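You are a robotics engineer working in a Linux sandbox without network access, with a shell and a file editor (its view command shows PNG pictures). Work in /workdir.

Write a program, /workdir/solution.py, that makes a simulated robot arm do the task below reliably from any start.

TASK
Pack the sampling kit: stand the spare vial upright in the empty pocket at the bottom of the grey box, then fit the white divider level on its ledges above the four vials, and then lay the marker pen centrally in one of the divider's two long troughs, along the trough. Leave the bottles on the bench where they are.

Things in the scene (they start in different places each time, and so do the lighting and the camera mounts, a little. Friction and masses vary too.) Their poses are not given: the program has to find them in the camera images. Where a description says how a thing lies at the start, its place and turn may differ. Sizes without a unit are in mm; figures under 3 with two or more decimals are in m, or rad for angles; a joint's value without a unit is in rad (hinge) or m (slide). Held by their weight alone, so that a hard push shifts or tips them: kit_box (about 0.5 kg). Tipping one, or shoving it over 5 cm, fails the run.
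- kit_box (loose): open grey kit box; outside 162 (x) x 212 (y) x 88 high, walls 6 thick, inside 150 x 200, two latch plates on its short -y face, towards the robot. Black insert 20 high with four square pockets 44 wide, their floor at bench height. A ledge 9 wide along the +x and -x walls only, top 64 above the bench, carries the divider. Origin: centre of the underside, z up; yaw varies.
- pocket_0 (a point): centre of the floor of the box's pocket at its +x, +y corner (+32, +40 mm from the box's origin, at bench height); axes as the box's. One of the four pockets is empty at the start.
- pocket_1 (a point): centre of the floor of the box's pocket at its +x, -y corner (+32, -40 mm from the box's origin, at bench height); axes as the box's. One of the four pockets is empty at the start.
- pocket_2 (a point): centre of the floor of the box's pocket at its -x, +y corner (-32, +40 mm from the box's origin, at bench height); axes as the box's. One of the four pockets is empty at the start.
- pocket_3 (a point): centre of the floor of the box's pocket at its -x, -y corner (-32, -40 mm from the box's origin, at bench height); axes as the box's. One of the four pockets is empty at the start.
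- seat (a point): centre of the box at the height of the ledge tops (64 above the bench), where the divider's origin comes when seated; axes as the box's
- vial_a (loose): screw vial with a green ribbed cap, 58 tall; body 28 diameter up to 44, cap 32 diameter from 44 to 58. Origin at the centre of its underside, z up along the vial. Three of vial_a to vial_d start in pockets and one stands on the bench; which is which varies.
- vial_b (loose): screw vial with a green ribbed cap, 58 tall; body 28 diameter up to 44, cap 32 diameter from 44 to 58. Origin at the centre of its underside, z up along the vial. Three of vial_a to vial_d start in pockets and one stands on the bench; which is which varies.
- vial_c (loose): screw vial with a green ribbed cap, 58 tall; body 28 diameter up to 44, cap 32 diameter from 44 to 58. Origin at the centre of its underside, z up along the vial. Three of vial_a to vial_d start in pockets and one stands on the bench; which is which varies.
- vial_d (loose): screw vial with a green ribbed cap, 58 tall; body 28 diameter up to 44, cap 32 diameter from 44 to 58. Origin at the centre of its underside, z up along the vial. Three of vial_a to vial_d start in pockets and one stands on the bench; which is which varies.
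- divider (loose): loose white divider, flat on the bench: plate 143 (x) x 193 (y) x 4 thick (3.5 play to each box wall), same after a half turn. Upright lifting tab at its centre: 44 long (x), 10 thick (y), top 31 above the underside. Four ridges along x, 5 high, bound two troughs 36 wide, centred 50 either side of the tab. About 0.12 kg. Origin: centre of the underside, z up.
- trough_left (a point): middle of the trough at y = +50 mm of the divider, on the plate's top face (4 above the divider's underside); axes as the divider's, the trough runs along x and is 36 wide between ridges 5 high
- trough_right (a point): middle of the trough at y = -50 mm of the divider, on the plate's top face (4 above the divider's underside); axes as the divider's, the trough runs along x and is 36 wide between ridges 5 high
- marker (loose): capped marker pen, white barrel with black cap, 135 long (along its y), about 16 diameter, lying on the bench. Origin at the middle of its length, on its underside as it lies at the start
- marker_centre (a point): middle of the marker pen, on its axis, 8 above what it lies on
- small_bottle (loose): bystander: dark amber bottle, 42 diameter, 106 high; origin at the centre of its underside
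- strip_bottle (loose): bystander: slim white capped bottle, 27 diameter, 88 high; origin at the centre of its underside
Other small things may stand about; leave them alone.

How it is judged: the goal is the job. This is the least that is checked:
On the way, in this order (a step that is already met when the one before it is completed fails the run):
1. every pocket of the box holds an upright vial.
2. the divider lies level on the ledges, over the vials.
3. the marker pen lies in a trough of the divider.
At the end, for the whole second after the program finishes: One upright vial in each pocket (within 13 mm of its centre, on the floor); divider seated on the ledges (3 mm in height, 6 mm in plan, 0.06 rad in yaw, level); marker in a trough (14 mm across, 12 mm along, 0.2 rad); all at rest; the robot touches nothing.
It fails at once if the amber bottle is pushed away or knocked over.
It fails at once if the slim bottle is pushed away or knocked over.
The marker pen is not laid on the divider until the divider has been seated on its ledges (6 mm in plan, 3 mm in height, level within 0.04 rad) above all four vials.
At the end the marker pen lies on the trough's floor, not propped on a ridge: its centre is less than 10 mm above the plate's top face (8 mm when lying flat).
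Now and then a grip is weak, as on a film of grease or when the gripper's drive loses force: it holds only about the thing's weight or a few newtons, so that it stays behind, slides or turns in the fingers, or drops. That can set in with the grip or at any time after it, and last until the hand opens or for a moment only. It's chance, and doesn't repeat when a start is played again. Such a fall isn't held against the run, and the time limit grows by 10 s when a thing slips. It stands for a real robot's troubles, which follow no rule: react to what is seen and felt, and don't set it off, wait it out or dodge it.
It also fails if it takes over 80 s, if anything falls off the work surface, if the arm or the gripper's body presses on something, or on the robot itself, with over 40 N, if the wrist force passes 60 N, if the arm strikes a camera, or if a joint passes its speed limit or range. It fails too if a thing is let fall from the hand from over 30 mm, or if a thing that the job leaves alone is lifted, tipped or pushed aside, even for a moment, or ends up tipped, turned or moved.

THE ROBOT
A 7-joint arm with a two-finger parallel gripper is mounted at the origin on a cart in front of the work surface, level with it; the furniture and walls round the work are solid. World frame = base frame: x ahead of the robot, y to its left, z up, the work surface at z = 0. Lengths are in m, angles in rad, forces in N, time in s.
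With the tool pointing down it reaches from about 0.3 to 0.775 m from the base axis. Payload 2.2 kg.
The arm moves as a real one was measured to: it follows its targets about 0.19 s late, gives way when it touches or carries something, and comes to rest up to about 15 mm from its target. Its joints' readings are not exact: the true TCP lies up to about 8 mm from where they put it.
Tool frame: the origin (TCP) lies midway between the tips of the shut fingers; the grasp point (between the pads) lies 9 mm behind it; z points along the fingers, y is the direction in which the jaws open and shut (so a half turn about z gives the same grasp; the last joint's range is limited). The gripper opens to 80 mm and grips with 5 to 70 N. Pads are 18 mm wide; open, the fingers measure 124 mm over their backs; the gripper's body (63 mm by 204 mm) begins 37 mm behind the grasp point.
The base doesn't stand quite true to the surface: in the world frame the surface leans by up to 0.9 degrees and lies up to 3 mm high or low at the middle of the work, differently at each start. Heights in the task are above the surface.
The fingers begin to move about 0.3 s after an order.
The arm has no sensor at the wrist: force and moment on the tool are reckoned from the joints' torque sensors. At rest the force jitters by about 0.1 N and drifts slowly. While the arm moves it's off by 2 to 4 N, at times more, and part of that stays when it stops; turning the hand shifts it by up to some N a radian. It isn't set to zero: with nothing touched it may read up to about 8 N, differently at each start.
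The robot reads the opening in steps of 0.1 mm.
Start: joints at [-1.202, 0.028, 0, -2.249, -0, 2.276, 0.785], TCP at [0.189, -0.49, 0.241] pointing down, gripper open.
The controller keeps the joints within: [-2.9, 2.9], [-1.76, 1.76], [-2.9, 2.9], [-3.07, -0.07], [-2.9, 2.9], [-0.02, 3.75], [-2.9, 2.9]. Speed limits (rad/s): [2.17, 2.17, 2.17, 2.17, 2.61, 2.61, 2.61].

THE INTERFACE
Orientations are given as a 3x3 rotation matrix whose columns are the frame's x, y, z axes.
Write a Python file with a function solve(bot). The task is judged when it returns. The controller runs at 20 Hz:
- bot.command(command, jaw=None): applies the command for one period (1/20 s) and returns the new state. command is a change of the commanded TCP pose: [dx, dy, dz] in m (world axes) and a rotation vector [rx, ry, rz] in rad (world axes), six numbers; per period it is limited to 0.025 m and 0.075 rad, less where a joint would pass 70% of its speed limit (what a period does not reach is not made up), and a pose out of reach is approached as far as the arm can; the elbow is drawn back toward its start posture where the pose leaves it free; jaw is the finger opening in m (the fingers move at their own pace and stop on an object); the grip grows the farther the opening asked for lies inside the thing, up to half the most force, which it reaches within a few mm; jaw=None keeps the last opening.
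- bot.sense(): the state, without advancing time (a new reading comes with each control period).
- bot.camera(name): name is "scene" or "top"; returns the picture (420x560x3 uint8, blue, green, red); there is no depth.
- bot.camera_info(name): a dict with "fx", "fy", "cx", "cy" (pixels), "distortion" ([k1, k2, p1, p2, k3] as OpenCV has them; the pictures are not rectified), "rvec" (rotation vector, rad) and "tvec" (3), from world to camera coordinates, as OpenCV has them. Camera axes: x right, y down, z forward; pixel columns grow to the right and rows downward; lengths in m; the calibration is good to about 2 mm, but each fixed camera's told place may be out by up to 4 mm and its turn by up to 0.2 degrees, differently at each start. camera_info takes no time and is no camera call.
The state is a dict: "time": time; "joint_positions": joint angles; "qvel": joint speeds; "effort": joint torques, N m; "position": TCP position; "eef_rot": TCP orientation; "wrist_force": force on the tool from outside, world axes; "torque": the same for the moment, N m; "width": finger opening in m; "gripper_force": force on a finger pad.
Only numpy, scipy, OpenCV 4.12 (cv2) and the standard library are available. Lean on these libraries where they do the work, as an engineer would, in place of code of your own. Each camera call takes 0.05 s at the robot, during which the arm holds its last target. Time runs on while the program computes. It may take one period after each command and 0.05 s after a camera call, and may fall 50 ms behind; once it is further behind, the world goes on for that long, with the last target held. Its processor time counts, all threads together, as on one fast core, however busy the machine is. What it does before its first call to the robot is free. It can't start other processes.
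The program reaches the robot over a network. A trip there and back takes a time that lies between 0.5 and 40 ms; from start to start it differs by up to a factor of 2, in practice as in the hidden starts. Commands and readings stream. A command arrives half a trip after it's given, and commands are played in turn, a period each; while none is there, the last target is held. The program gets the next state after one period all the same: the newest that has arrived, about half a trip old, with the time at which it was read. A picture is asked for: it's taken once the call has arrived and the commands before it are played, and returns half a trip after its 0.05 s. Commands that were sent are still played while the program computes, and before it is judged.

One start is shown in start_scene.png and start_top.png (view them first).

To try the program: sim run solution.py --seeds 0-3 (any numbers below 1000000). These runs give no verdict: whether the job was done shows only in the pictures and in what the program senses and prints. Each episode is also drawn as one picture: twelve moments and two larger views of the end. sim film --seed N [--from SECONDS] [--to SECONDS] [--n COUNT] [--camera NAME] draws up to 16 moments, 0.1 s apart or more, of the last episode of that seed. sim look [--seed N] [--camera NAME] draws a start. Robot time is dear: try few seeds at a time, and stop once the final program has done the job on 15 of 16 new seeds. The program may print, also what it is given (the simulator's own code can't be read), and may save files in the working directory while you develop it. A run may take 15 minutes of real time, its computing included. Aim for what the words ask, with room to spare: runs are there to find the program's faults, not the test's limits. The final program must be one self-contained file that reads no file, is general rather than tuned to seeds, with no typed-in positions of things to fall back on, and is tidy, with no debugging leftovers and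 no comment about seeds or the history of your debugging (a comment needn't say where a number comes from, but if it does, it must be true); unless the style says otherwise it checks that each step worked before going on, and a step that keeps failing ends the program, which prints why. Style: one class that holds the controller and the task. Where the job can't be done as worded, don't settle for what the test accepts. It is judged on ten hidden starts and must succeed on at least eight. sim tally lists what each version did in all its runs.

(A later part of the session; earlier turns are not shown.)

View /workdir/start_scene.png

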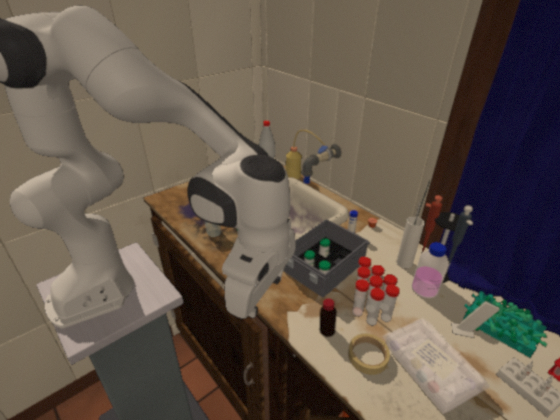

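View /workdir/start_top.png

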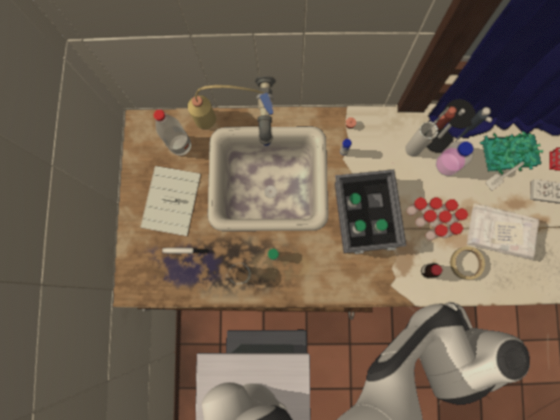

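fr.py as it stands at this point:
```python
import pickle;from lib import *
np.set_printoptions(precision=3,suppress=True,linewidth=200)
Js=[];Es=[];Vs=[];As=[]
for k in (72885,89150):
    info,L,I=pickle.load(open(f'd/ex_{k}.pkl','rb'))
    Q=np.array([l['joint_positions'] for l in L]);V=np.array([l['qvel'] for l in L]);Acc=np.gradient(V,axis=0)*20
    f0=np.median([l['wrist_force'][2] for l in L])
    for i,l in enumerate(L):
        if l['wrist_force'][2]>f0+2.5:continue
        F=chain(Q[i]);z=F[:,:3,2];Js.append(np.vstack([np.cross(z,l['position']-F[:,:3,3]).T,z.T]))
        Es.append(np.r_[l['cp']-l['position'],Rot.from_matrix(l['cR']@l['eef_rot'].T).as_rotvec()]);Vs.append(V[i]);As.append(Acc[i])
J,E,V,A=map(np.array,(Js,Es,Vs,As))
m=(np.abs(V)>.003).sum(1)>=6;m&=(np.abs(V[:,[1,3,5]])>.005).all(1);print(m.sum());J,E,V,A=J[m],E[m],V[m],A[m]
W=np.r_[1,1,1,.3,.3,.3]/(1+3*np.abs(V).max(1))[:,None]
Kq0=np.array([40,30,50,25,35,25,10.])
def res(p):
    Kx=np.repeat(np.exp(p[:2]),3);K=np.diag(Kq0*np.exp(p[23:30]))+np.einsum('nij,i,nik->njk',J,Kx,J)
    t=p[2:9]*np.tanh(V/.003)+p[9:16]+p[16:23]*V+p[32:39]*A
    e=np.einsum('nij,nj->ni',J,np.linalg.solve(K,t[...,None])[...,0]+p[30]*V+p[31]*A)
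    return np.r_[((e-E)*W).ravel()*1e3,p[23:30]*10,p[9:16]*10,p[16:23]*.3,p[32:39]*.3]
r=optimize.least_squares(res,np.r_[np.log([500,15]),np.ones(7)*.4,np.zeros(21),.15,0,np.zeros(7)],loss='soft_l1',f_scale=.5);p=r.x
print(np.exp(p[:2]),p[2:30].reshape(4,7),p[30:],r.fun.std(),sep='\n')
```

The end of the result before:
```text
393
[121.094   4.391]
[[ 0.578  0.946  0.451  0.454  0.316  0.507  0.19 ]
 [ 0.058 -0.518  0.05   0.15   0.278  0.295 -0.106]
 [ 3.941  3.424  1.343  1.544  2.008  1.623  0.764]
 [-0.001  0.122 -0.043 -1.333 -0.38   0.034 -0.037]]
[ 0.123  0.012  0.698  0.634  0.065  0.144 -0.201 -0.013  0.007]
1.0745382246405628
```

```bash
cd /workdir; cat >> fr.py <<'E'
R=r.fun[:len(E)*6].reshape(-1,6)/W;slow=np.abs(V).max(1)<.15;print(R[slow].std(0),R[~slow].std(0),E[slow].std(0)*1e3)
for w in (100,):
  r=optimize.least_squares(lambda p:np.r_[res(p),np.tile(p[23:30]*10,w)],np.r_[np.log([500,15]),np.ones(7)*.4,np.zeros(21),.15,0,np.zeros(7)],loss='soft_l1',f_scale=.5);p=r.x
  print(np.exp(p[:2]),p[2:30].reshape(4,7),p[30:],sep='\n')
  R=r.fun[:len(E)*6].reshape(-1,6)/W;print(R[slow].std(0),R[~slow].std(0))
E
sed -i 's/m=(np.abs(V)>.003).sum(1)>=6;/m=(np.abs(V)>.003).sum(1)>=3;/' fr.py; python3 fr.py
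```

```text
531
[151.704   6.661]
[[ 0.574  0.889  0.364  0.4    0.216  0.603  0.205]
 [ 0.173 -0.582 -0.047  0.36   0.268  0.32  -0.141]
 [ 2.45   2.672  0.507  1.544  1.384  0.984  0.662]
 [-0.     0.031 -0.061 -1.262 -0.698  0.037 -0.024]]
[ 0.142  0.013  0.629  0.641 -0.101  0.156 -0.218 -0.097 -0.015]
1.093783276105899
[1.519 2.711 1.917 4.106 2.706 3.632] [2.784 2.823 2.088 6.873 3.411 4.377] [ 4.28   4.74   5.469 10.518  8.855  7.023]
[171.345  10.351]
[[ 0.635  0.854  0.442  0.778  0.472  0.638  0.232]
 [ 0.15  -0.644  0.022  0.454  0.482  0.385 -0.144]
 [ 2.851  3.046  0.944  3.648  2.982  0.992  0.775]
 [-0.     0.002 -0.    -0.005 -0.001  0.003  0.   ]]
[ 0.137  0.012  0.938  0.73   0.079  0.368 -0.442 -0.096 -0.003]
[1.638 2.752 1.925 4.041 2.49  3.626] [2.995 2.739 2.134 6.612 4.245 4.961]
```

```bash
cd /workdir; cat > solution.py <<'E'
"""Pack the sampling kit: spare vial into its pocket, divider onto the ledges, marker into a trough.

One Kalman filter holds the errors of the two cameras, the joint offsets, the lean of the bench and the
pose of every thing. It is fed with edges of known shapes (the dark disc on the robot's wrist among
them, which ties the arm to the cameras) and with touches.

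Every thing has a frame whose y axis is the direction in which the jaws close on it. The marker's frame
lies on its axis, with x towards its cap. A waypoint is [x, y, z, yaw, pitch, roll] of the tool as the
joints read it; with all angles zero the tool points down.
"""
from collections import deque

import cv2
import numpy as np
from scipy import ndimage
from scipy.spatial.transform import Rotation

# The arm.
PERIOD = 0.05
LINKS = [(0, .333, 0), (0, 0, -1), (0, .316, 1), (.0825, 0, 1),
         (-.0825, .384, -1), (0, 0, 1), (.088, 0, 1)]  # modified DH: a, d, sin(alpha)
JOINT_STIFFNESS = np.diag([40., 30, 50, 25, 35, 25, 10])
TOOL_STIFFNESS = np.diag([170., 170, 170, 10, 10, 10])
JOINT_FRICTION = np.array([.63, .85, .44, .78, .47, .64, .23])
JOINT_BIAS = np.array([.15, -.64, 0, .45, .48, .38, -.14])
WRIST_MIDDLE = np.pi / 4  # tool yaw less the arm's bearing, with the last joint at zero
WRIST_RANGE = 2.6
TRAVEL_HEIGHT = .16
COLLISION_FORCE = 25.

# The things.
BOX_INSIDE = np.array([.075, .100])  # half sizes
RIM, LEDGE, INSERT = .088, .064, .020
POCKETS = np.array([[.032, .04], [.032, -.04], [-.032, .04], [-.032, -.04]])
CAP_RADIUS, CAP_BOTTOM, CAP_TOP = .016, .044, .058
PLATE = np.array([.0715, .0965])  # half sizes
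PLATE_TOP, TROUGH = .004, .050
PEN_RADIUS, PEN_HALF, PEN_CAP = .008, .0675, .045
DISC_RADII = (.0330, .0325)
GRIP_WIDTH = {"vial": .030, "divider": .010, "marker": .016}

# The filter's state, as standard deviations. Poses are [shift, rotation vector].
CAMERA_ERROR = [.0025] * 3 + [.002] * 3 + [.002]  # the last is the focal length's, relative
ON_BENCH = [.01, .01, 1e-4, 1e-4, 1e-4, .05]
UPRIGHT = [.01, .01, 3e-4, 1e-4, 1e-4, 1e-4]
FALLEN = [.01, .01, .02, .15, .15, .05]
PRIOR = {"top": CAMERA_ERROR, "scene": CAMERA_ERROR, "joints": [.004] * 7,
         "bench": [1e-5, 1e-5, .005, .008, .008, 1e-5], "disc": [.003] * 3 + [.05, .05, 1e-4],
         "box": ON_BENCH, "cap": UPRIGHT, "vial": UPRIGHT, "divider": ON_BENCH, "marker": ON_BENCH}

# The plan view in which things are searched for: rows run along x, columns along y.
PLAN_ORIGIN, PLAN_SHAPE, PLAN_STEP = np.array([.22, -.62]), (300, 560), .002
ATTEMPTS = 4


def pose(shift=(0, 0, 0), turn=(0, 0, 0)):
    matrix = np.eye(4)
    matrix[:3, :3] = cv2.Rodrigues(np.array(turn, float))[0]
    matrix[:3, 3] = shift
    return matrix


def turn_of(matrix):
    return Rotation.from_matrix(matrix[:3, :3]).as_rotvec()


def apply(matrix, points):
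    return np.asarray(points) @ matrix[:3, :3].T + matrix[:3, 3]


def wrap(angle, period=2 * np.pi):
    return (angle + period / 2) % period - period / 2


inv, norm = np.linalg.inv, np.linalg.norm
DOWN = pose(turn=(np.pi, 0, 0))
HALF_TURN = pose(turn=(0, 0, np.pi))
TOOL_ON_LINK7 = pose((0, 0, .2192), (0, 0, -np.pi / 4))
DISC_ON_LINK6 = pose((.088, .072, 0), (-np.pi / 2, 0, 0)) @ pose(turn=(0, .2, 0))


def link_frames(joints):
    frame, frames = np.eye(4), []
    for (a, d, sa), c, s in zip(LINKS, np.cos(joints), np.sin(joints)):
        ca = 1 - abs(sa)
        frame = frame @ [[c, -s, 0, a], [s * ca, c * ca, -sa, -sa * d], [s * sa, c * sa, ca, ca * d], [0, 0, 0, 1]]
        frames.append(frame)
    return np.array(frames)


def attitude(waypoint):
    return Rotation.from_euler("ZYX", waypoint[3:]).as_matrix() @ DOWN[:3, :3]


def wrist_angle(waypoint):
    return np.arctan2(waypoint[1], waypoint[0]) + WRIST_MIDDLE - waypoint[3]


def at_height(waypoint, z):
    return np.r_[waypoint[:2], z, waypoint[3:]]


def raised(waypoint, dz):
    return at_height(waypoint, waypoint[2] + dz)


# An outline is an (n, 2, 3) array of short pieces of edge, each with its darker side on its left.
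def line(start, end):
    points = np.linspace(start, end, max(3, int(norm(np.subtract(end, start)) / .005)))
    return np.stack([points[:-1], points[1:]], 1)


def arc(radii, z, start=0., span=2 * np.pi, pieces=36):
    angles = np.linspace(start, start + span, pieces + 1)
    points = np.c_[np.c_[np.cos(angles), np.sin(angles)] * radii, np.full(pieces + 1, z)]
    return np.stack([points[:-1], points[1:]], 1)


def side(normal, half, z, margin=.008):
    """The side of a level rectangle that faces along normal, darker inside."""
    along = np.array([-normal[1], normal[0]]) * (half - margin)
    return line(np.r_[normal * half - along, z], np.r_[normal * half + along, z])


NORMALS = np.array([[1., 0], [0, 1], [-1, 0], [0, -1]])


def outline(name, eye):
    """The dependable edges of a thing seen from eye, both in the thing's frame."""
    bearing = np.arctan2(eye[1], eye[0])
    steep = eye[2] > 1.5 * norm(eye[:2])
    if name == "disc":
        return arc(DISC_RADII, 0.)
    if name in ("vial", "cap"):
        return np.vstack([arc(CAP_RADIUS, CAP_BOTTOM, bearing - np.pi / 2, np.pi, 12),
                          arc(CAP_RADIUS, CAP_TOP, bearing + np.pi / 2, np.pi, 12)])
    if name == "divider":
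        near = [n @ eye[:2] > abs(n) @ PLATE for n in NORMALS]
        return np.vstack([side(n, PLATE, .001 if is_near else PLATE_TOP)
                          for n, is_near in zip(NORMALS, near) if is_near or steep])[:, ::-1]
    if name == "marker":
        across = np.array([0, eye[2], -eye[1]]) * PEN_RADIUS / norm(eye[1:])
        tail, neck, inset = np.outer([-PEN_HALF, PEN_HALF - PEN_CAP, .005], [1, 0, 0])
        return np.vstack([line(tail + inset + across, neck - inset + across),
                          line(neck - inset - across, tail + inset - across),
                          line(-tail - inset + across, neck + inset + across),
                          line(neck + inset - across, -tail - inset - across),
                          line(tail - across / 3, tail + across / 3), line(neck + across / 3, neck - across / 3),
                          line(-tail - across / 3, -tail + across / 3)])
    edges = []
    for n in NORMALS:
        if n @ eye[:2] < abs(n) @ BOX_INSIDE:
            edges.append(side(n, BOX_INSIDE + .010, RIM - .006) if steep else side(n, BOX_INSIDE + .006, RIM))
            if n[1] or not steep:
                edges.append(side(n, BOX_INSIDE, INSERT, .015))
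        elif n[1] or not steep:
            edges.append(side(n, BOX_INSIDE, RIM, .015))
        if steep and n[0]:
            edges.append(side(n, BOX_INSIDE - .009, LEDGE))
    return np.vstack(edges)


def greenness(picture):
    blue, green, red = cv2.split(picture)
    return green - np.maximum(red, .8 * blue)


def rectangles(mask):
    """The blobs of a plan-view mask, each as (centre, length, width, heading, filled share)."""
    for contour in cv2.findContours(mask.astype(np.uint8), cv2.RETR_LIST, cv2.CHAIN_APPROX_SIMPLE)[0]:
        area = -cv2.contourArea(contour, oriented=True)
        if area > 40:
            centre, (a, b), degrees = cv2.minAreaRect(contour[:, :, ::-1].copy())
            heading = np.radians(degrees) + (np.pi / 2 if b > a else 0)
            yield (PLAN_ORIGIN + PLAN_STEP * np.array(centre), PLAN_STEP * max(a, b), PLAN_STEP * min(a, b),
                   heading, area / (a * b))


class KitPacker:
    """The controller and the task. A step that goes wrong raises RuntimeError with the reason."""

    def __init__(self, bot):
        cv2.setNumThreads(1)
        self.bot = bot
        ends = np.cumsum([len(sigma) for sigma in PRIOR.values()])
        self.slot = {name: np.arange(end - len(PRIOR[name]), end) for name, end in zip(PRIOR, ends)}
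        self.x = np.zeros(ends[-1])
        self.cov = np.diag(np.concatenate(list(PRIOR.values())) ** 2)
        self.nominal = {"disc": DISC_ON_LINK6}
        self.held = None
        self.pocket = None
        self.cameras = {name: bot.camera_info(name) for name in ("top", "scene")}
        self.mounts = {name: pose(info["tvec"], info["rvec"]) for name, info in self.cameras.items()}
        self.pictures = {}
        self.first_picture = None

        self.state = bot.sense()
        self.sent = (self.state["position"].copy(), self.state["eef_rot"].copy())
        self.home = self.target = self.waypoint(self.frame("tool"))
        self.recent = deque([self.target] * 8, maxlen=8)
        self.forces = deque([self.state["wrist_force"]], maxlen=20)
        self.free_force = self.state["wrist_force"].copy()
        self.error, self.trim, self.sliding = np.zeros(6), np.zeros(6), np.zeros(7)
        self.jaw = None

    # ---- Estimation ----

    def frame(self, name, x=None):
        """World pose of a thing, the bench or the tool, for the filter state x."""
        x = self.x if x is None else x
        if name in ("tool", "disc"):
            links = link_frames(self.state["joint_positions"] + x[self.slot["joints"]])
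            if name == "tool":
                return links[6] @ TOOL_ON_LINK7
            base = links[5] @ self.nominal[name]
        elif name == "bench":
            base = np.eye(4)
        else:
            base = self.frame("tool" if name == self.held else "bench", x) @ self.nominal[name]
        own = x[self.slot[name]]
        return base @ pose(own[:3], own[3:])

    def relative(self, name, parent, x=None):
        return inv(self.frame(parent, x)) @ self.frame(name, x)

    def linearise(self, function, *slots):
        value = function(self.x)
        slope = np.zeros(value.shape + self.x.shape)
        for index in np.concatenate([self.slot[name] for name in slots]):
            x = self.x.copy()
            x[index] += 1e-5
            slope[..., index] = (function(x) - value) / 1e-5
        return value, slope

    def assume(self, name, nominal, sigma):
        """Forget a thing's pose and start again from a guess."""
        slot = self.slot[name]
        self.nominal[name] = nominal
        self.x[slot] = self.cov[slot] = self.cov[:, slot] = 0
        self.loosen(name, sigma)

    def loosen(self, name, sigma):
        self.cov[self.slot[name], self.slot[name]] += np.square(sigma)

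    def note_touch(self, name, height):
        """The origin of the tool or of the held thing has been felt to be this high above the bench."""
        value, slope = self.linearise(lambda x: self.relative(name, "bench", x)[2, 3], *self.slot)
        gain = self.cov @ slope / (slope @ self.cov @ slope + .0006 ** 2)
        self.x += gain * (height - value)
        self.cov -= np.outer(gain, slope @ self.cov)

    def note_grip(self, name, nominal):
        """Hand a thing's pose over to the tool. The jaws centre and square it; along the pads it stays put."""
        free = np.array([1, 0, 1, 0, 1, 0])

        def in_hand(x):
            offset = inv(nominal) @ self.relative(name, "tool", x)
            return np.r_[offset[:3, 3], turn_of(offset)] * free

        change = np.eye(len(self.x))
        self.x[self.slot[name]], change[self.slot[name]] = self.linearise(in_hand, "joints", "bench", name)
        self.cov = change @ self.cov @ change.T
        self.nominal[name], self.held = nominal, name
        self.loosen(name, [.001, .0004, .0005, .004, .02, .004])

    # ---- Vision ----

    def project(self, camera, points, x=None):
        error = (self.x if x is None else x)[self.slot[camera]]
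        info = self.cameras[camera]
        seen = apply(pose(error[:3], error[3:6]) @ self.mounts[camera], points)
        flat = seen[..., :2] / seen[..., 2:]
        k1, k2, _, _, k3 = info["distortion"]
        r2 = flat[..., :1] ** 2 + flat[..., 1:] ** 2
        scale = 1 + error[6] + r2 * (k1 + r2 * (k2 + r2 * k3))
        return flat * scale * [info["fx"], info["fy"]] + [info["cx"], info["cy"]]

    def look(self):
        """Take both pictures with the arm at rest, and locate the wrist in them."""
        for _ in range(20):
            if np.abs(self.state["qvel"]).max() < .015:
                break
            self.step(trim=0)
        self.pictures = {name: self.bot.camera(name).astype(np.float32) for name in self.cameras}
        self.state = self.bot.sense()
        self.loosen("joints", .0004)
        for camera in self.cameras:
            self.fit("disc", camera)

    def plan_view(self, z, picture=None):
        """The top picture, rectified onto the plane z above the bench."""
        coarse = 10
        cells = np.indices(np.array(PLAN_SHAPE) // coarse + 2).transpose(1, 2, 0)
        xy = PLAN_ORIGIN + PLAN_STEP * ((cells - .5) * coarse - .5)
        pixels = self.project("top", apply(self.frame("bench"), np.dstack([xy, np.full(xy.shape[:2], z)])))
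        pixels = cv2.resize(pixels.astype(np.float32), None, fx=coarse, fy=coarse)[coarse:-coarse, coarse:-coarse]
        return cv2.remap(self.pictures["top"] if picture is None else picture, pixels, None, cv2.INTER_LINEAR)

    def hidden_by_box(self, points, eye):
        to_box = inv(self.frame("box"))
        points, eye = apply(to_box, points), apply(to_box, eye)
        at_rim = points + (eye - points) * (RIM - points[:, 2:]) / (eye[2] - points[:, 2:])
        inside = (abs(points[:, :2]) < BOX_INSIDE + .002).all(1) & (points[:, 2] < RIM - .005)
        return inside & (abs(at_rim[:, :2]) > BOX_INSIDE - .003).any(1)

    def fit(self, name, camera, needed=.5):
        """Match a thing's outline to a picture; update the filter if the needed share of it is there."""
        eye = inv(self.mounts[camera])[:3, 3]
        pieces = outline(name, apply(inv(self.frame(name)), eye))
        if "box" in self.nominal:
            pieces = pieces[~self.hidden_by_box(apply(self.frame(name), pieces.mean(1)), eye)]
        if len(pieces) < 10:
            return False
        parent = "joints" if name in ("disc", self.held) else "bench"
        pixels, slope = self.linearise(lambda x: self.project(camera, apply(self.frame(name, x), pieces), x),
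                                       camera, parent, name)
        along = pixels[:, 1] - pixels[:, 0]
        normals = along[:, ::-1] * [-1, 1] / norm(along, axis=1, keepdims=True)
        slope = np.einsum("ni,nij->nj", normals, slope.mean(1))
        spread = slope @ self.cov @ slope.T + .15 ** 2 * normals @ normals.T

        picture = self.pictures[camera]
        shade = -greenness(picture) if name in ("vial", "cap") else picture[..., 0]
        offsets = np.arange(-10, 10.1, .25)
        probes = pixels.mean(1)[:, None] + offsets[:, None] * normals[:, None]
        profiles = cv2.remap(shade, probes.astype(np.float32), None, cv2.INTER_CUBIC)
        rise = 4 * ndimage.gaussian_filter1d(profiles, 2, order=1)
        rows = np.arange(len(pieces))

        # First shift the whole outline onto the edges, then let each piece find its own.
        reach = np.clip(3 * np.sqrt(spread.diagonal().max()), 1.5, 6)
        shifts = np.mgrid[-1:1:17j, -1:1:17j].reshape(2, -1).T * reach @ normals.T
        expected = shifts[np.clip(rise[rows, np.searchsorted(offsets, shifts)], 0, 25).sum(1).argmax()]
        for _ in range(3):
            peaks = np.where(rise == ndimage.maximum_filter1d(rise, 3), rise, 0)
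            best = (peaks * np.exp(-.5 * (offsets - expected[:, None]) ** 2))[:, 1:-1].argmax(1) + 1
            before, peak, after = (rise[rows, best + k] for k in (-1, 0, 1))
            found = offsets[best] + np.clip((after - before) / np.maximum(2 * peak - before - after, 1e-6), -1, 1) / 8
            variance = np.where(peak > 3, .4 ** 2, 1e4) * (1 + ((found - expected) / .7) ** 2) ** 2
            weight = inv(spread + np.diag(variance))
            expected = spread @ weight @ found
        agreeing = (peak > 3) & (abs(found - expected) < .8)
        surprise = np.sqrt(found @ weight @ expected)
        if agreeing.mean() < needed or surprise > 7:
            return False
        gain = self.cov @ slope.T @ weight
        self.x += gain @ found
        self.cov -= gain @ slope @ self.cov
        self.cov = (self.cov + self.cov.T) / 2
        return True

    def find_box(self):
        """Locate the box by its black insert."""
        value = self.plan_view(LEDGE).max(2)
        guesses = []
        for share in (.35, .45, .55):
            dark = ndimage.binary_opening(value < share * np.median(value), np.ones((3, 3)))
            guesses += [(abs(length - .19) + abs(width - .132), *centre, heading)
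                        for centre, length, width, heading, _ in rectangles(dark)]
        for _, x, y, heading in sorted(guesses)[:3]:
            self.assume("box", pose((x, y, 0), (0, 0, wrap(heading, np.pi) - np.pi / 2)), ON_BENCH)
            if self.fit("box", "top", .6):
                return
        raise RuntimeError("the box is not to be seen")

    def refit_box(self):
        """Locate the box again, as it may have been nudged."""
        self.loosen("box", [.002, .002, 0, 0, 0, .01])
        if not self.fit("box", "top", .6):
            self.find_box()
        self.fit("box", "scene")

    def find_caps(self):
        """Bench positions of the green caps, were they all upright."""
        view = self.plan_view(CAP_TOP - .003)
        return [np.r_[centre, 0] for centre, length, width, _, _ in rectangles(greenness(view) > .2 * view[..., 1] + 4)
                if .022 < length < .045 and width > .008]

    def survey_pockets(self):
        """Return the empty pockets, and the caps that are in no pocket."""
        filled, strays = set(), []
        for cap in self.find_caps():
            distances = norm(POCKETS - apply(self.relative("bench", "box"), cap)[:2], axis=1)
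            self.assume("cap", pose(cap), UPRIGHT)
            if distances.min() < .015 and self.fit("cap", "top", .7):
                self.fit("cap", "scene", .8)
                filled.add(distances.argmin())
            else:
                strays.append(cap)
        return [pocket for index, pocket in enumerate(POCKETS) if index not in filled], strays

    def find_divider(self):
        blue = self.plan_view(PLATE_TOP)[..., 0]
        low, high = np.percentile(blue[::4, ::4], [35, 92])
        guesses = []
        for share in (.35, .5, .7):
            white = ndimage.binary_closing(blue > low + share * (high - low), np.ones((3, 3)))
            guesses += [(abs(length - 2 * PLATE[1]) + abs(width - 2 * PLATE[0]), *centre, heading)
                        for centre, length, width, heading, filled in rectangles(white) if filled > .75]
        for _, x, y, heading in sorted(guesses)[:3]:
            self.assume("divider", pose((x, y, 0), (0, 0, heading - np.pi / 2)), ON_BENCH)
            if self.fit("divider", "top", .7):
                return
        raise RuntimeError("the divider is not to be seen")

    def find_marker(self, floor):
        """Locate the marker, lying at the height floor, by its black cap and white barrel."""
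        view = self.plan_view(floor + PEN_RADIUS)
        blue = view[..., 0].copy()
        white = np.percentile(blue[::4, ::4], 92)
        kernel = cv2.getStructuringElement(cv2.MORPH_ELLIPSE, (15, 15))
        barrel = 2 * PEN_HALF - PEN_CAP
        along = np.r_[np.linspace(.005, barrel - .005, 12), np.linspace(barrel + .005, 2 * PEN_HALF - .005, 6)]
        probes = np.stack(np.meshgrid(along - PEN_HALF, [-.013, 0, .013], [0]), -1)[:, :, 0]
        guesses = []
        for operation, size in ((cv2.MORPH_TOPHAT, barrel), (cv2.MORPH_BLACKHAT, PEN_CAP)):
            for centre, length, width, heading, _ in rectangles(cv2.morphologyEx(blue, operation, kernel) > .25 * white):
                if abs(length - size) > .02 or not .008 < width < .03:
                    continue
                for yaw in (heading, heading + np.pi):
                    guess = pose((*centre, floor + PEN_RADIUS), (0, 0, yaw))
                    guess = guess @ pose((PEN_CAP / 2 if size == barrel else -barrel / 2, 0, 0))
                    cells = (apply(guess, probes)[..., :2] - PLAN_ORIGIN) / PLAN_STEP
                    left, middle, right = ndimage.map_coordinates(blue, cells.transpose(2, 0, 1), order=1) / white
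                    cap, body = np.percentile(middle[12:], 70), np.percentile(middle[:12], 20)
                    if cap < .35 and body > .6:
                        guesses.append((body - cap + np.median((middle - np.minimum(left, right))[:12]), guess))
        for _, guess in sorted(guesses, key=lambda scored: -scored[0])[:3]:
            self.assume("marker", guess, ON_BENCH)
            if self.fit("marker", "top", .4):
                return
        raise RuntimeError("the marker is not to be seen")

    # ---- Motion ----

    def waypoint(self, tool):
        """The waypoint that brings the tool to a world pose, given the joint offsets' effect where it is now."""
        true, read = self.frame("tool"), self.frame("tool", np.zeros_like(self.x))
        rotation = read[:3, :3] @ true[:3, :3].T @ (tool @ DOWN)[:3, :3]
        waypoint = np.r_[(tool + read - true)[:3, 3], Rotation.from_matrix(rotation).as_euler("ZYX")]
        waypoint[3] += wrist_angle(waypoint) - wrap(wrist_angle(waypoint))
        return waypoint

    def turning_cost(self, tool):
        waypoint = self.waypoint(tool)
        return abs(waypoint[3] - self.target[3]) + 10 * (abs(wrist_angle(waypoint)) > WRIST_RANGE)

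    def step(self, target=None, trim=1):
        """One control period: the target, plus the joints' friction fed forward, plus the integrated error."""
        previous = self.target
        self.target = previous if target is None else target
        self.recent.append(self.target)
        links = link_frames(self.state["joint_positions"])
        axes = links[:, :3, 2]
        jacobian = np.c_[np.cross(axes, self.state["position"] - links[:, :3, 3]), axes].T
        to_joints = np.linalg.pinv(jacobian)
        motion = np.r_[(self.target - previous)[:3], turn_of(attitude(self.target) @ attitude(previous).T)]
        self.sliding += to_joints @ motion / .002
        if norm((self.recent[-1] - self.recent[0]) * [1, 1, 1, .2, .2, .2]) < .025:
            self.trim += .1 * trim * self.error
            stuck = abs(self.state["qvel"]) < .003
            self.sliding += stuck * np.clip(to_joints @ (trim * self.error) / .02, -.2, .2)
        self.sliding = np.clip(self.sliding, -1, 1)
        stiffness = JOINT_STIFFNESS + jacobian.T @ TOOL_STIFFNESS @ jacobian
        lead = self.trim + jacobian @ np.linalg.solve(stiffness, JOINT_FRICTION * self.sliding + JOINT_BIAS)

        shift = self.target[:3] + lead[:3] - self.sent[0]
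        turn = turn_of(cv2.Rodrigues(lead[3:])[0] @ attitude(self.target) @ self.sent[1].T)
        shift, turn = shift / max(1, norm(shift) / .0249), turn / max(1, norm(turn) / .0749)
        self.sent = (self.sent[0] + shift, cv2.Rodrigues(turn)[0] @ self.sent[1])
        self.state = self.bot.command(np.r_[shift, turn], self.jaw)

        due = np.mean(list(self.recent)[:-1], 0)  # where the lagging arm should be by now
        self.error = np.r_[due[:3] - self.state["position"], turn_of(attitude(due) @ self.state["eef_rot"].T)]
        self.forces.append(self.state["wrist_force"])
        if self.held and self.state["width"] < .6 * GRIP_WIDTH[self.held]:
            name, self.held = self.held, None
            raise RuntimeError(f"the {name} slipped out of the fingers")
        if motion[2] <= 0 and norm(self.state["wrist_force"] - self.free_force) > COLLISION_FORCE:
            raise RuntimeError("the hand ran into something")

    def move(self, *waypoints, speed=.42, climb=.22):
        """Pass through the waypoints, rounding the corners. Returns before the lagging arm has arrived."""
        path = np.array([self.target, *waypoints])
        legs = np.diff(path, axis=0)
        durations = np.max([norm(legs[:, :3], axis=1) / speed, abs(legs[:, 2]) / climb,
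                            norm(legs[:, 3:], axis=1) / 1.25, abs(np.diff(wrist_angle(path.T))) / 1.5], 0)
        times = np.r_[0, np.cumsum(durations + 1e-6)]
        ticks = np.arange(-3 * PERIOD, times[-1] + 5 * PERIOD, PERIOD)
        samples = np.array([np.interp(ticks, times, axis) for axis in path.T]).T
        for sample in ndimage.uniform_filter1d(samples, 9, axis=0, mode="nearest"):
            self.step(sample)

    def travel(self, goal):
        """Up, across and down to goal, keeping clear of the tall things at the back of the bench."""
        start, end = (at_height(point, max(point[2], TRAVEL_HEIGHT)) for point in (self.target, goal))
        middle = (start + end) / 2
        if norm((end - start)[:2]) > .35:
            middle[:2] *= np.clip(norm(middle[:2]), .43, .5) / norm(middle[:2])
        self.move(start, middle, end, goal)

    def settle(self, tolerance=.001, limit=20):
        for count in range(limit):
            self.step()
            if count >= 4 and norm(self.error * [1, 1, 1, .08, .08, .08]) < tolerance:
                break

    def lower(self, goal, overshoot, speed=.03):
        """Sink to goal and up to overshoot beyond it. Stop on a contact, and return whether there was one."""
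        path = np.linspace(self.target[2], goal[2] - overshoot,
                           int(max(self.target[2] - goal[2] + overshoot, 0) / (speed * PERIOD)) + 2)
        for z in np.r_[path[1:], [path[-1]] * 6]:
            self.step(at_height(goal, z), trim=np.array([1, 1, .2, 1, 1, 1]))
            lift = np.array(self.forces)[:, 2]
            push = lift[-2:].mean() - np.median(lift[:-4])
            if push > 8 or (push > 2.5 and self.error[2] < -.0025):
                self.target = at_height(goal, self.state["position"][2])
                self.recent.extend([self.target] * 8)
                return True
        return False

    def set_jaw(self, opening):
        """Move the fingers and wait until they have stopped."""
        self.jaw, widths = opening, []
        while len(widths) < 10 or (np.ptp(widths[-3:]) > .0003 and len(widths) < 40):
            self.step(trim=0)
            widths.append(self.state["width"])

    def pick(self, name, grasp, opening, floor=None):
        """Grip a thing with the tool at grasp in its frame, having felt for the floor if its height is given."""
        grasp = min((grasp, grasp @ HALF_TURN), key=lambda g: self.turning_cost(self.frame(name) @ g))

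        def goal():
            return self.waypoint(self.frame(name) @ grasp)

        self.jaw = opening
        self.travel(raised(goal(), .04))
        self.settle(.002, 10)
        self.look()
        self.move(raised(goal(), .028))
        if floor is None:
            if self.lower(goal(), 0, .04):
                raise RuntimeError(f"the fingers did not get round the {name}")
        elif self.lower(goal(), .016, .04):
            if self.relative("tool", "bench")[2, 3] > floor + .009:
                raise RuntimeError(f"the fingers did not get round the {name}")
            self.note_touch("tool", floor)
            self.move(goal())
        self.settle(limit=12)
        self.set_jaw(0.)
        if abs(self.state["width"] - GRIP_WIDTH[name]) > .005:
            raise RuntimeError(f"the fingers did not close on the {name}")
        self.note_grip(name, inv(grasp))

    def placing(self, place):
        """The waypoint that brings the held thing to place in the box, or to its nearer half turn."""
        tools = [self.frame("box") @ place @ turn @ self.relative("tool", self.held) for turn in (np.eye(4), HALF_TURN)]
        return self.waypoint(min(tools, key=self.turning_cost))

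    def aim(self, place, clearance):
        """Carry the held thing to above place, see how it sits in the fingers, and line it up."""
        hover = raised(self.placing(place), clearance)
        if norm((hover - self.target)[:2]) > .03:
            self.travel(hover)
        else:
            self.move(at_height(self.target, hover[2]), hover)
        self.settle(.002, 12)
        self.look()
        if not self.fit(self.held, "scene", .4):
            self.loosen(self.held, [.003, 0, .003, 0, .1, 0])
            self.fit(self.held, "scene", .5)
        self.move(raised(self.placing(place), clearance - .005))
        self.settle()

    def release(self, opening):
        """Let go, and leave straight upward."""
        self.held = None
        self.set_jaw(opening)
        self.move(raised(self.target, .03), climb=.08)
        self.move(at_height(self.target, max(self.target[2], TRAVEL_HEIGHT)))

    def uncover_box(self):
        """Swing the arm away from the box until both cameras see it, and look."""
        box = self.frame("box")
        bearing = np.arctan2(box[1, 3], box[0, 3]) + .65
        yaw = np.clip(self.target[3], bearing + WRIST_MIDDLE - WRIST_RANGE, bearing + WRIST_MIDDLE + WRIST_RANGE)
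        self.travel(np.array([.46 * np.cos(bearing), .46 * np.sin(bearing), TRAVEL_HEIGHT, yaw, 0, 0]))
        self.look()

    # ---- The task ----

    def pack_vial(self):
        self.find_box()
        empty, strays = self.survey_pockets()
        if not empty:
            return
        if len(empty) != 1 or len(strays) != 1:
            raise RuntimeError(f"{len(empty)} empty pockets and {len(strays)} spare vials are to be seen")
        self.assume("vial", pose(strays[0], turn_of(self.relative("box", "bench"))), UPRIGHT)
        if not self.fit("vial", "top", .75):
            raise RuntimeError("the vial is not upright")
        self.pick("vial", pose((0, 0, CAP_BOTTOM + .0015)) @ DOWN, .06)
        place = pose((*empty[0], 0))
        for _ in range(3):
            self.aim(place, INSERT + .022)
            self.lower(self.placing(place), .008)
            if self.relative("vial", "box")[2, 3] < INSERT - .007:
                break
            self.loosen("vial", [.003, .001, .003, 0, .1, 0])
        else:
            raise RuntimeError("the vial does not go into its pocket")
        self.release(.046)
        self.uncover_box()
        self.refit_box()
        if self.survey_pockets()[0]:
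            raise RuntimeError("a pocket is still without an upright vial")

    def seat_divider(self):
        self.find_divider()
        self.pick("divider", pose((0, 0, PLATE_TOP + .004)) @ DOWN, .032, PLATE_TOP)
        place = pose((0, 0, LEDGE))
        for _ in range(3):
            self.aim(place, RIM - LEDGE + .022)
            self.lower(self.placing(place), .01)
            if self.relative("divider", "box")[2, 3] < LEDGE + .005:
                break
            self.loosen("divider", [.003, .001, .003, 0, .1, 0])
        else:
            raise RuntimeError("the divider catches on the box")
        self.note_touch("divider", LEDGE)
        self.release(.03)
        self.look()
        self.find_marker(0.)
        self.uncover_box()
        self.assume("divider", self.relative("box", "bench") @ place, [.003, .003, 1e-4, 1e-4, 1e-4, .02])
        if not self.fit("divider", "top", .6):
            raise RuntimeError("the divider is not seen on its ledges")

    def lay_marker(self):
        trough = self.relative("divider", "box") @ pose((0, -TROUGH, PLATE_TOP + PEN_RADIUS))
        self.pick("marker", pose((0, 0, .003 - PEN_RADIUS)) @ DOWN, .04, 0.)
        self.aim(trough, .035)
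        self.lower(raised(self.placing(trough), .003), 0)
        self.release(.028)
        self.uncover_box()
        self.find_marker(LEDGE + PLATE_TOP)

    def run(self):
        self.look()
        self.pack_vial()
        self.seat_divider()
        self.lay_marker()


def solve(bot):
    KitPacker(bot).run()
E
cat > dev_tail.py <<'E'

import pickle,sys,traceback
np.set_printoptions(precision=1,suppress=True,linewidth=200)
def v6(T): return np.r_[T[:3,3],turn_of(T)]*1e3
class Dev(KitPacker):
    def __init__(s,bot): s.L=[];s.E=[];super().__init__(bot)
    def ev(s,*a): s.E.append((a,dict(s.state),s.held))
    def p(s,*a): print('%.1f'%s.state['time'],*a)
    def step(s,*a,**k):
        try: super().step(*a,**k)
        finally: s.L.append(dict(s.state,t=s.target.copy(),e=s.error.copy(),trim=s.trim.copy(),h=s.sliding.copy(),cp=s.sent[0],cR=s.sent[1],tag=sys._getframe(1).f_code.co_name,held=s.held))
    def fit(s,name,camera,*a):
        if name=='disc' and camera=='top': s.ev('look',{k:v.astype('u1') for k,v in s.pictures.items()},s.x.copy(),s.cov.copy(),dict(s.nominal))
        s.ev('fit',name,camera,*a);s.dbg=None;r=super().fit(name,camera,*a)
        if s.dbg and (not r or name not in('disc','cap')): s.p('fit',name,camera,r,'%.2f %.1f'%(s.dbg['agreeing'].mean(),s.dbg['surprise']),s.x[s.slot[name]]*1e3 if name==s.held else '')
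        return r
    def assume(s,*a): s.ev('assume',*a);s.inner=1;super().assume(*a);s.inner=0
    def loosen(s,*a):
        if not getattr(s,'inner',0): s.ev('loosen',*a)
        super().loosen(*a)
    def note_grip(s,*a): s.ev('note_grip',*a);s.inner=1;super().note_grip(*a);s.inner=0;s.p('grip',a[0],s.x[s.slot[a[0]]]*1e3,round(s.state['width']*1e3,1))
    def note_touch(s,n,h): s.ev('note_touch',n,h);s.p('touch',n,'err %.1f'%(1e3*(s.relative(n,'bench')[2,3]-h)));super().note_touch(n,h)
    def lower(s,*a):
        r=super().lower(*a)
        if s.held: s.ev('placed');s.p('LOWERED',s.held,r,v6(s.relative(s.held,'box')))
        return r
    def survey_pockets(s):
        r=super().survey_pockets();s.p('caps',[apply(s.relative('bench','box'),c)[:2]*1e3 for c in s.find_caps()]);return r
def solve(bot):
    k=Dev(bot)
    try: k.run()
    except RuntimeError as e: k.p('ERR',e)
    finally:
        for n in('divider','marker'):
            if n in k.nominal: k.p('FINAL',n,v6(k.relative(n,'box')))
        key=int(abs(k.cameras['top']['tvec'][0])*1e7)%100000;print('key',key)
        pickle.dump((k.cameras,k.L,k.E),open(f'/workdir/d/run_{key}.pkl','wb'))
E
cat > mk.sh <<'E'
sed 's/^        if agreeing.mean() < needed/        self.dbg=dict(locals())\n&/' solution.py > dev.py; cat dev_tail.py >> dev.py
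E
cat > t1.py <<'E'
import pickle,time;from dev import *
TT=[]
def tile(k,z=5,n=76):
    d=k.dbg;P=d['pixels'].mean(1);m=(P.max(0)+P.min(0))/2;n=int(max(np.ptp(P,axis=0).max()+14,30));z=380/n
    p=cv2.resize(cv2.getRectSubPix(d['picture'].astype('u1'),(n,n),tuple(m)),(380,380),interpolation=cv2.INTER_CUBIC);p=(255*(p/255)**.7).astype('u1')
    for a,nn,f,e,g in zip(P,d['normals'],d['found'],d['expected'],d['agreeing']):
        cv2.circle(p,tuple(((a+nn*e-m)*z+190).astype(int)),1,(255,0,0),-1);cv2.circle(p,tuple(((a+nn*f-m)*z+190).astype(int)),1,(0,255,255) if g else (0,0,255),-1)
    cv2.putText(p,'%s %.2f %.1f'%(d['name'],d['agreeing'].mean(),d['surprise']),(3,15),0,.5,(255,0,255),1);TT.append(p)
def sheet(f='a.png',w=5):
    T=TT+[np.zeros_like(TT[0])]*(-len(TT)%w);cv2.imwrite(f,np.vstack([np.hstack(T[i:i+w]) for i in range(0,len(T),w)]))
class B:
    def camera_info(s,n):return s.info[n]
    def sense(s):return dict(s.cur[3],qvel=np.zeros(7))
    def camera(s,n):return s.cur[1 if n=='top' else 2]
if __name__=='__main__':
  for key in (72885,89150):
    b=B();b.info,L,I=pickle.load(open(f'd/ex_{key}.pkl','rb'));D={i[0]:i for i in I};b.cur=I[0];k=Dev(b)
    def at(t): b.cur=D[t];k.state=b.sense();t0=time.time();k.look();print(t,round(time.time()-t0,3),k.x[k.slot['disc']]*1e3)
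    at('start');tile(k);k.find_box();tile(k);e,s=k.survey_pockets();k.assume('vial',pose(s[0],(0,0,-np.pi/2)),UPRIGHT);k.fit('vial','top');k.find_divider();k.find_marker(0);tile(k)
    at('open');at('touch');k.note_touch('tool',.058);at('grip');k.note_grip('vial',inv(pose((0,0,.0455))@DOWN));at('low');tile(k);k.fit('vial','scene');tile(k);k.held=None
    at('mid');k.refit_box();tile(k);k.survey_pockets();tile(k);at('dhover');at('dgrip');g=pose((0,0,.016))@DOWN
    if (inv(g)@k.relative('tool','divider'))[0,0]<0:g=g@HALF_TURN
    k.note_grip('divider',inv(g));at('dlow');k.fit('disc','top');tile(k);k.fit('divider','scene');tile(k);k.fit('divider','top',2);tile(k);at('dtouch');print(v6(k.relative('divider','box')))
    for n in('top','scene','joints','bench'):print(n,k.x[k.slot[n]]*1e3)
  sheet()
E
sh mk.sh; python3 t1.py
```

View /workdir/a.png

```text
start 0.023 [ -1.1  -0.3   0.5  34.9 -21.7   0. ]
0.1 fit box top True 0.98 1.9 
0.1 fit cap scene False 0.33 3.8 
0.1 fit cap scene False 0.38 4.5 
0.1 fit cap scene False 0.29 3.7 
0.1 caps [array([-28.6,  41.4]), array([-33.7, -41.2]), array([ 34.7, -42. ]), array([-266.3, -149.1])]
0.1 fit vial top True 1.00 0.3 
0.1 fit divider top True 1.00 2.0 
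0.1 fit marker top True 0.89 0.4 
open 0.019 [ -2.2  -2.4   0.3  28.7 -31.1   0. ]
touch 0.016 [ -2.7  -2.6   0.8  31.6 -29.8   0. ]
8.4 touch tool err 5.1
grip 0.016 [ -3.4  -3.1   3.9  27.6 -32.4   0. ]
22.1 grip vial [ 0.2  0.   0.6  0.  31.2  0. ] 29.4
low 0.016 [ -4.   -2.6   4.4  28.8 -34.8   0. ]
28.7 fit vial scene False 0.46 1.8 [-0.2  0.   0.6  0.  30.8  0. ]
35.0 fit disc top False 0.19 1.5 
mid 0.015 [ -4.5  -2.2   5.   31.1 -37.5   0. ]
35.0 fit box top True 0.97 0.8 
35.0 fit box scene True 0.68 5.2 
35.0 fit cap scene False 0.42 3.7 
35.0 fit cap scene False 0.19 1.1 
35.0 fit cap scene False 0.50 4.2 
35.0 fit cap scene False 0.20 1.4 
35.0 caps [array([-28.3,  41.4]), array([29.6, 47.5]), array([-34.4, -42.3]), array([ 34.9, -42.1])]
dhover 0.016 [ -2.9  -1.    0.2  31.1 -34.9   0. ]
dgrip 0.014 [ -2.8  -1.2   0.3  31.1 -35.8  -0. ]
41.1 grip divider [ 0.7 -0.  11.9  0.  51.6  0. ] 9.9
dlow 0.013 [ -3.   -1.1   0.4  31.  -36.   -0. ]
49.2 fit divider scene True 0.84 5.4 [-0.7 -0.5  9.5  8.  39.7  7.1]
49.2 fit divider top False 0.41 2.1 [-0.7 -0.5  9.5  8.  39.7  7.1]
dtouch 0.016 [ -3.   -1.6   2.3  32.8 -41.5  -0. ]
[ -2.9  -2.   75.1 -15.4  13.6   9. ]
top [-2.8 -4.7 -1.1 -0.5  1.2 -0.3  0.3]
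scene [ 2.8  2.2 -3.   4.5 -1.6  3.7  0.6]
joints [-2.1  4.7 -2.9 -4.9 -3.5 -0.1 -7.5]
bench [-0.   0.   3.8 28.6  2.2  0. ]
start 0.02 [ -1.4  -0.9  -1.4  45.5 -13.3   0. ]
0.1 fit box top True 0.94 2.1 
0.1 fit cap scene False 0.46 3.8 
0.1 fit cap scene False 0.42 4.0 
0.1 fit cap scene False 0.46 4.4 
0.1 caps [array([-29.7,  39.5]), array([ 34.4, -37.7]), array([-32.8, -36.6]), array([-242.1, -112.9])]
0.1 fit vial top True 1.00 0.5 
0.1 fit divider top True 1.00 1.4 
0.1 fit marker top True 0.83 0.2 
open 0.016 [ -2.1  -1.5  -0.3  38.7 -18.7   0. ]
touch 0.016 [ -2.6  -1.6   0.3  33.4 -18.8   0. ]
8.6 touch tool err 8.6
grip 0.015 [ -3.2  -1.8   4.6  31.8 -26.7   0. ]
22.3 grip vial [ 4.4  0.   0.4  0.  17.2  0. ] 28.8
low 0.016 [ -3.6  -2.3   4.4  33.4 -28.3   0. ]
28.9 fit vial scene True 0.58 3.4 [ 4.2  0.2  0.9 -1.1  1.7  0. ]
35.2 fit disc top False 0.11 1.2 
mid 0.015 [ -2.3  -2.6   0.9  34.3 -24.3   0. ]
35.2 fit box top True 0.92 1.1 
35.2 fit box scene True 0.57 4.5 
35.2 caps [array([39.1, 43.2]), array([-30.7,  38.5]), array([ 34.6, -37.8]), array([-32.8, -37.7])]
dhover 0.014 [ -0.8  -1.4  -0.4  39.8 -29.3   0. ]
dgrip 0.014 [ -0.6  -1.6  -0.4  40.3 -31.1  -0. ]
41.3 grip divider [ 2.3  0.   1.8  0.  28.1  0. ] 9.8
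dlow 0.015 [ -0.6  -1.7  -0.5  39.9 -31.8  -0. ]
49.3 fit divider scene True 1.00 3.7 [ 3.2 -0.2 -0.2  4.8 20.4  6.3]
49.3 fit divider top False 0.49 3.4 [ 3.2 -0.2 -0.2  4.8 20.4  6.3]
dtouch 0.017 [ -1.   -1.9  -0.1  41.3 -30.1  -0. ]
[ 3.1 -2.2 66.6  6.2 14.8 19. ]
top [-2.4  1.   0.3 -1.3 -1.4  0.3 -1.2]
scene [ 2.1  2.   0.4  4.4 -1.3  2.8 -3.3]
joints [ 0.5  3.5 -0.8 -3.6 -1.2  5.1 -6.9]
bench [ 0.   0.   8.7  4.6 19.3  0. ]
```

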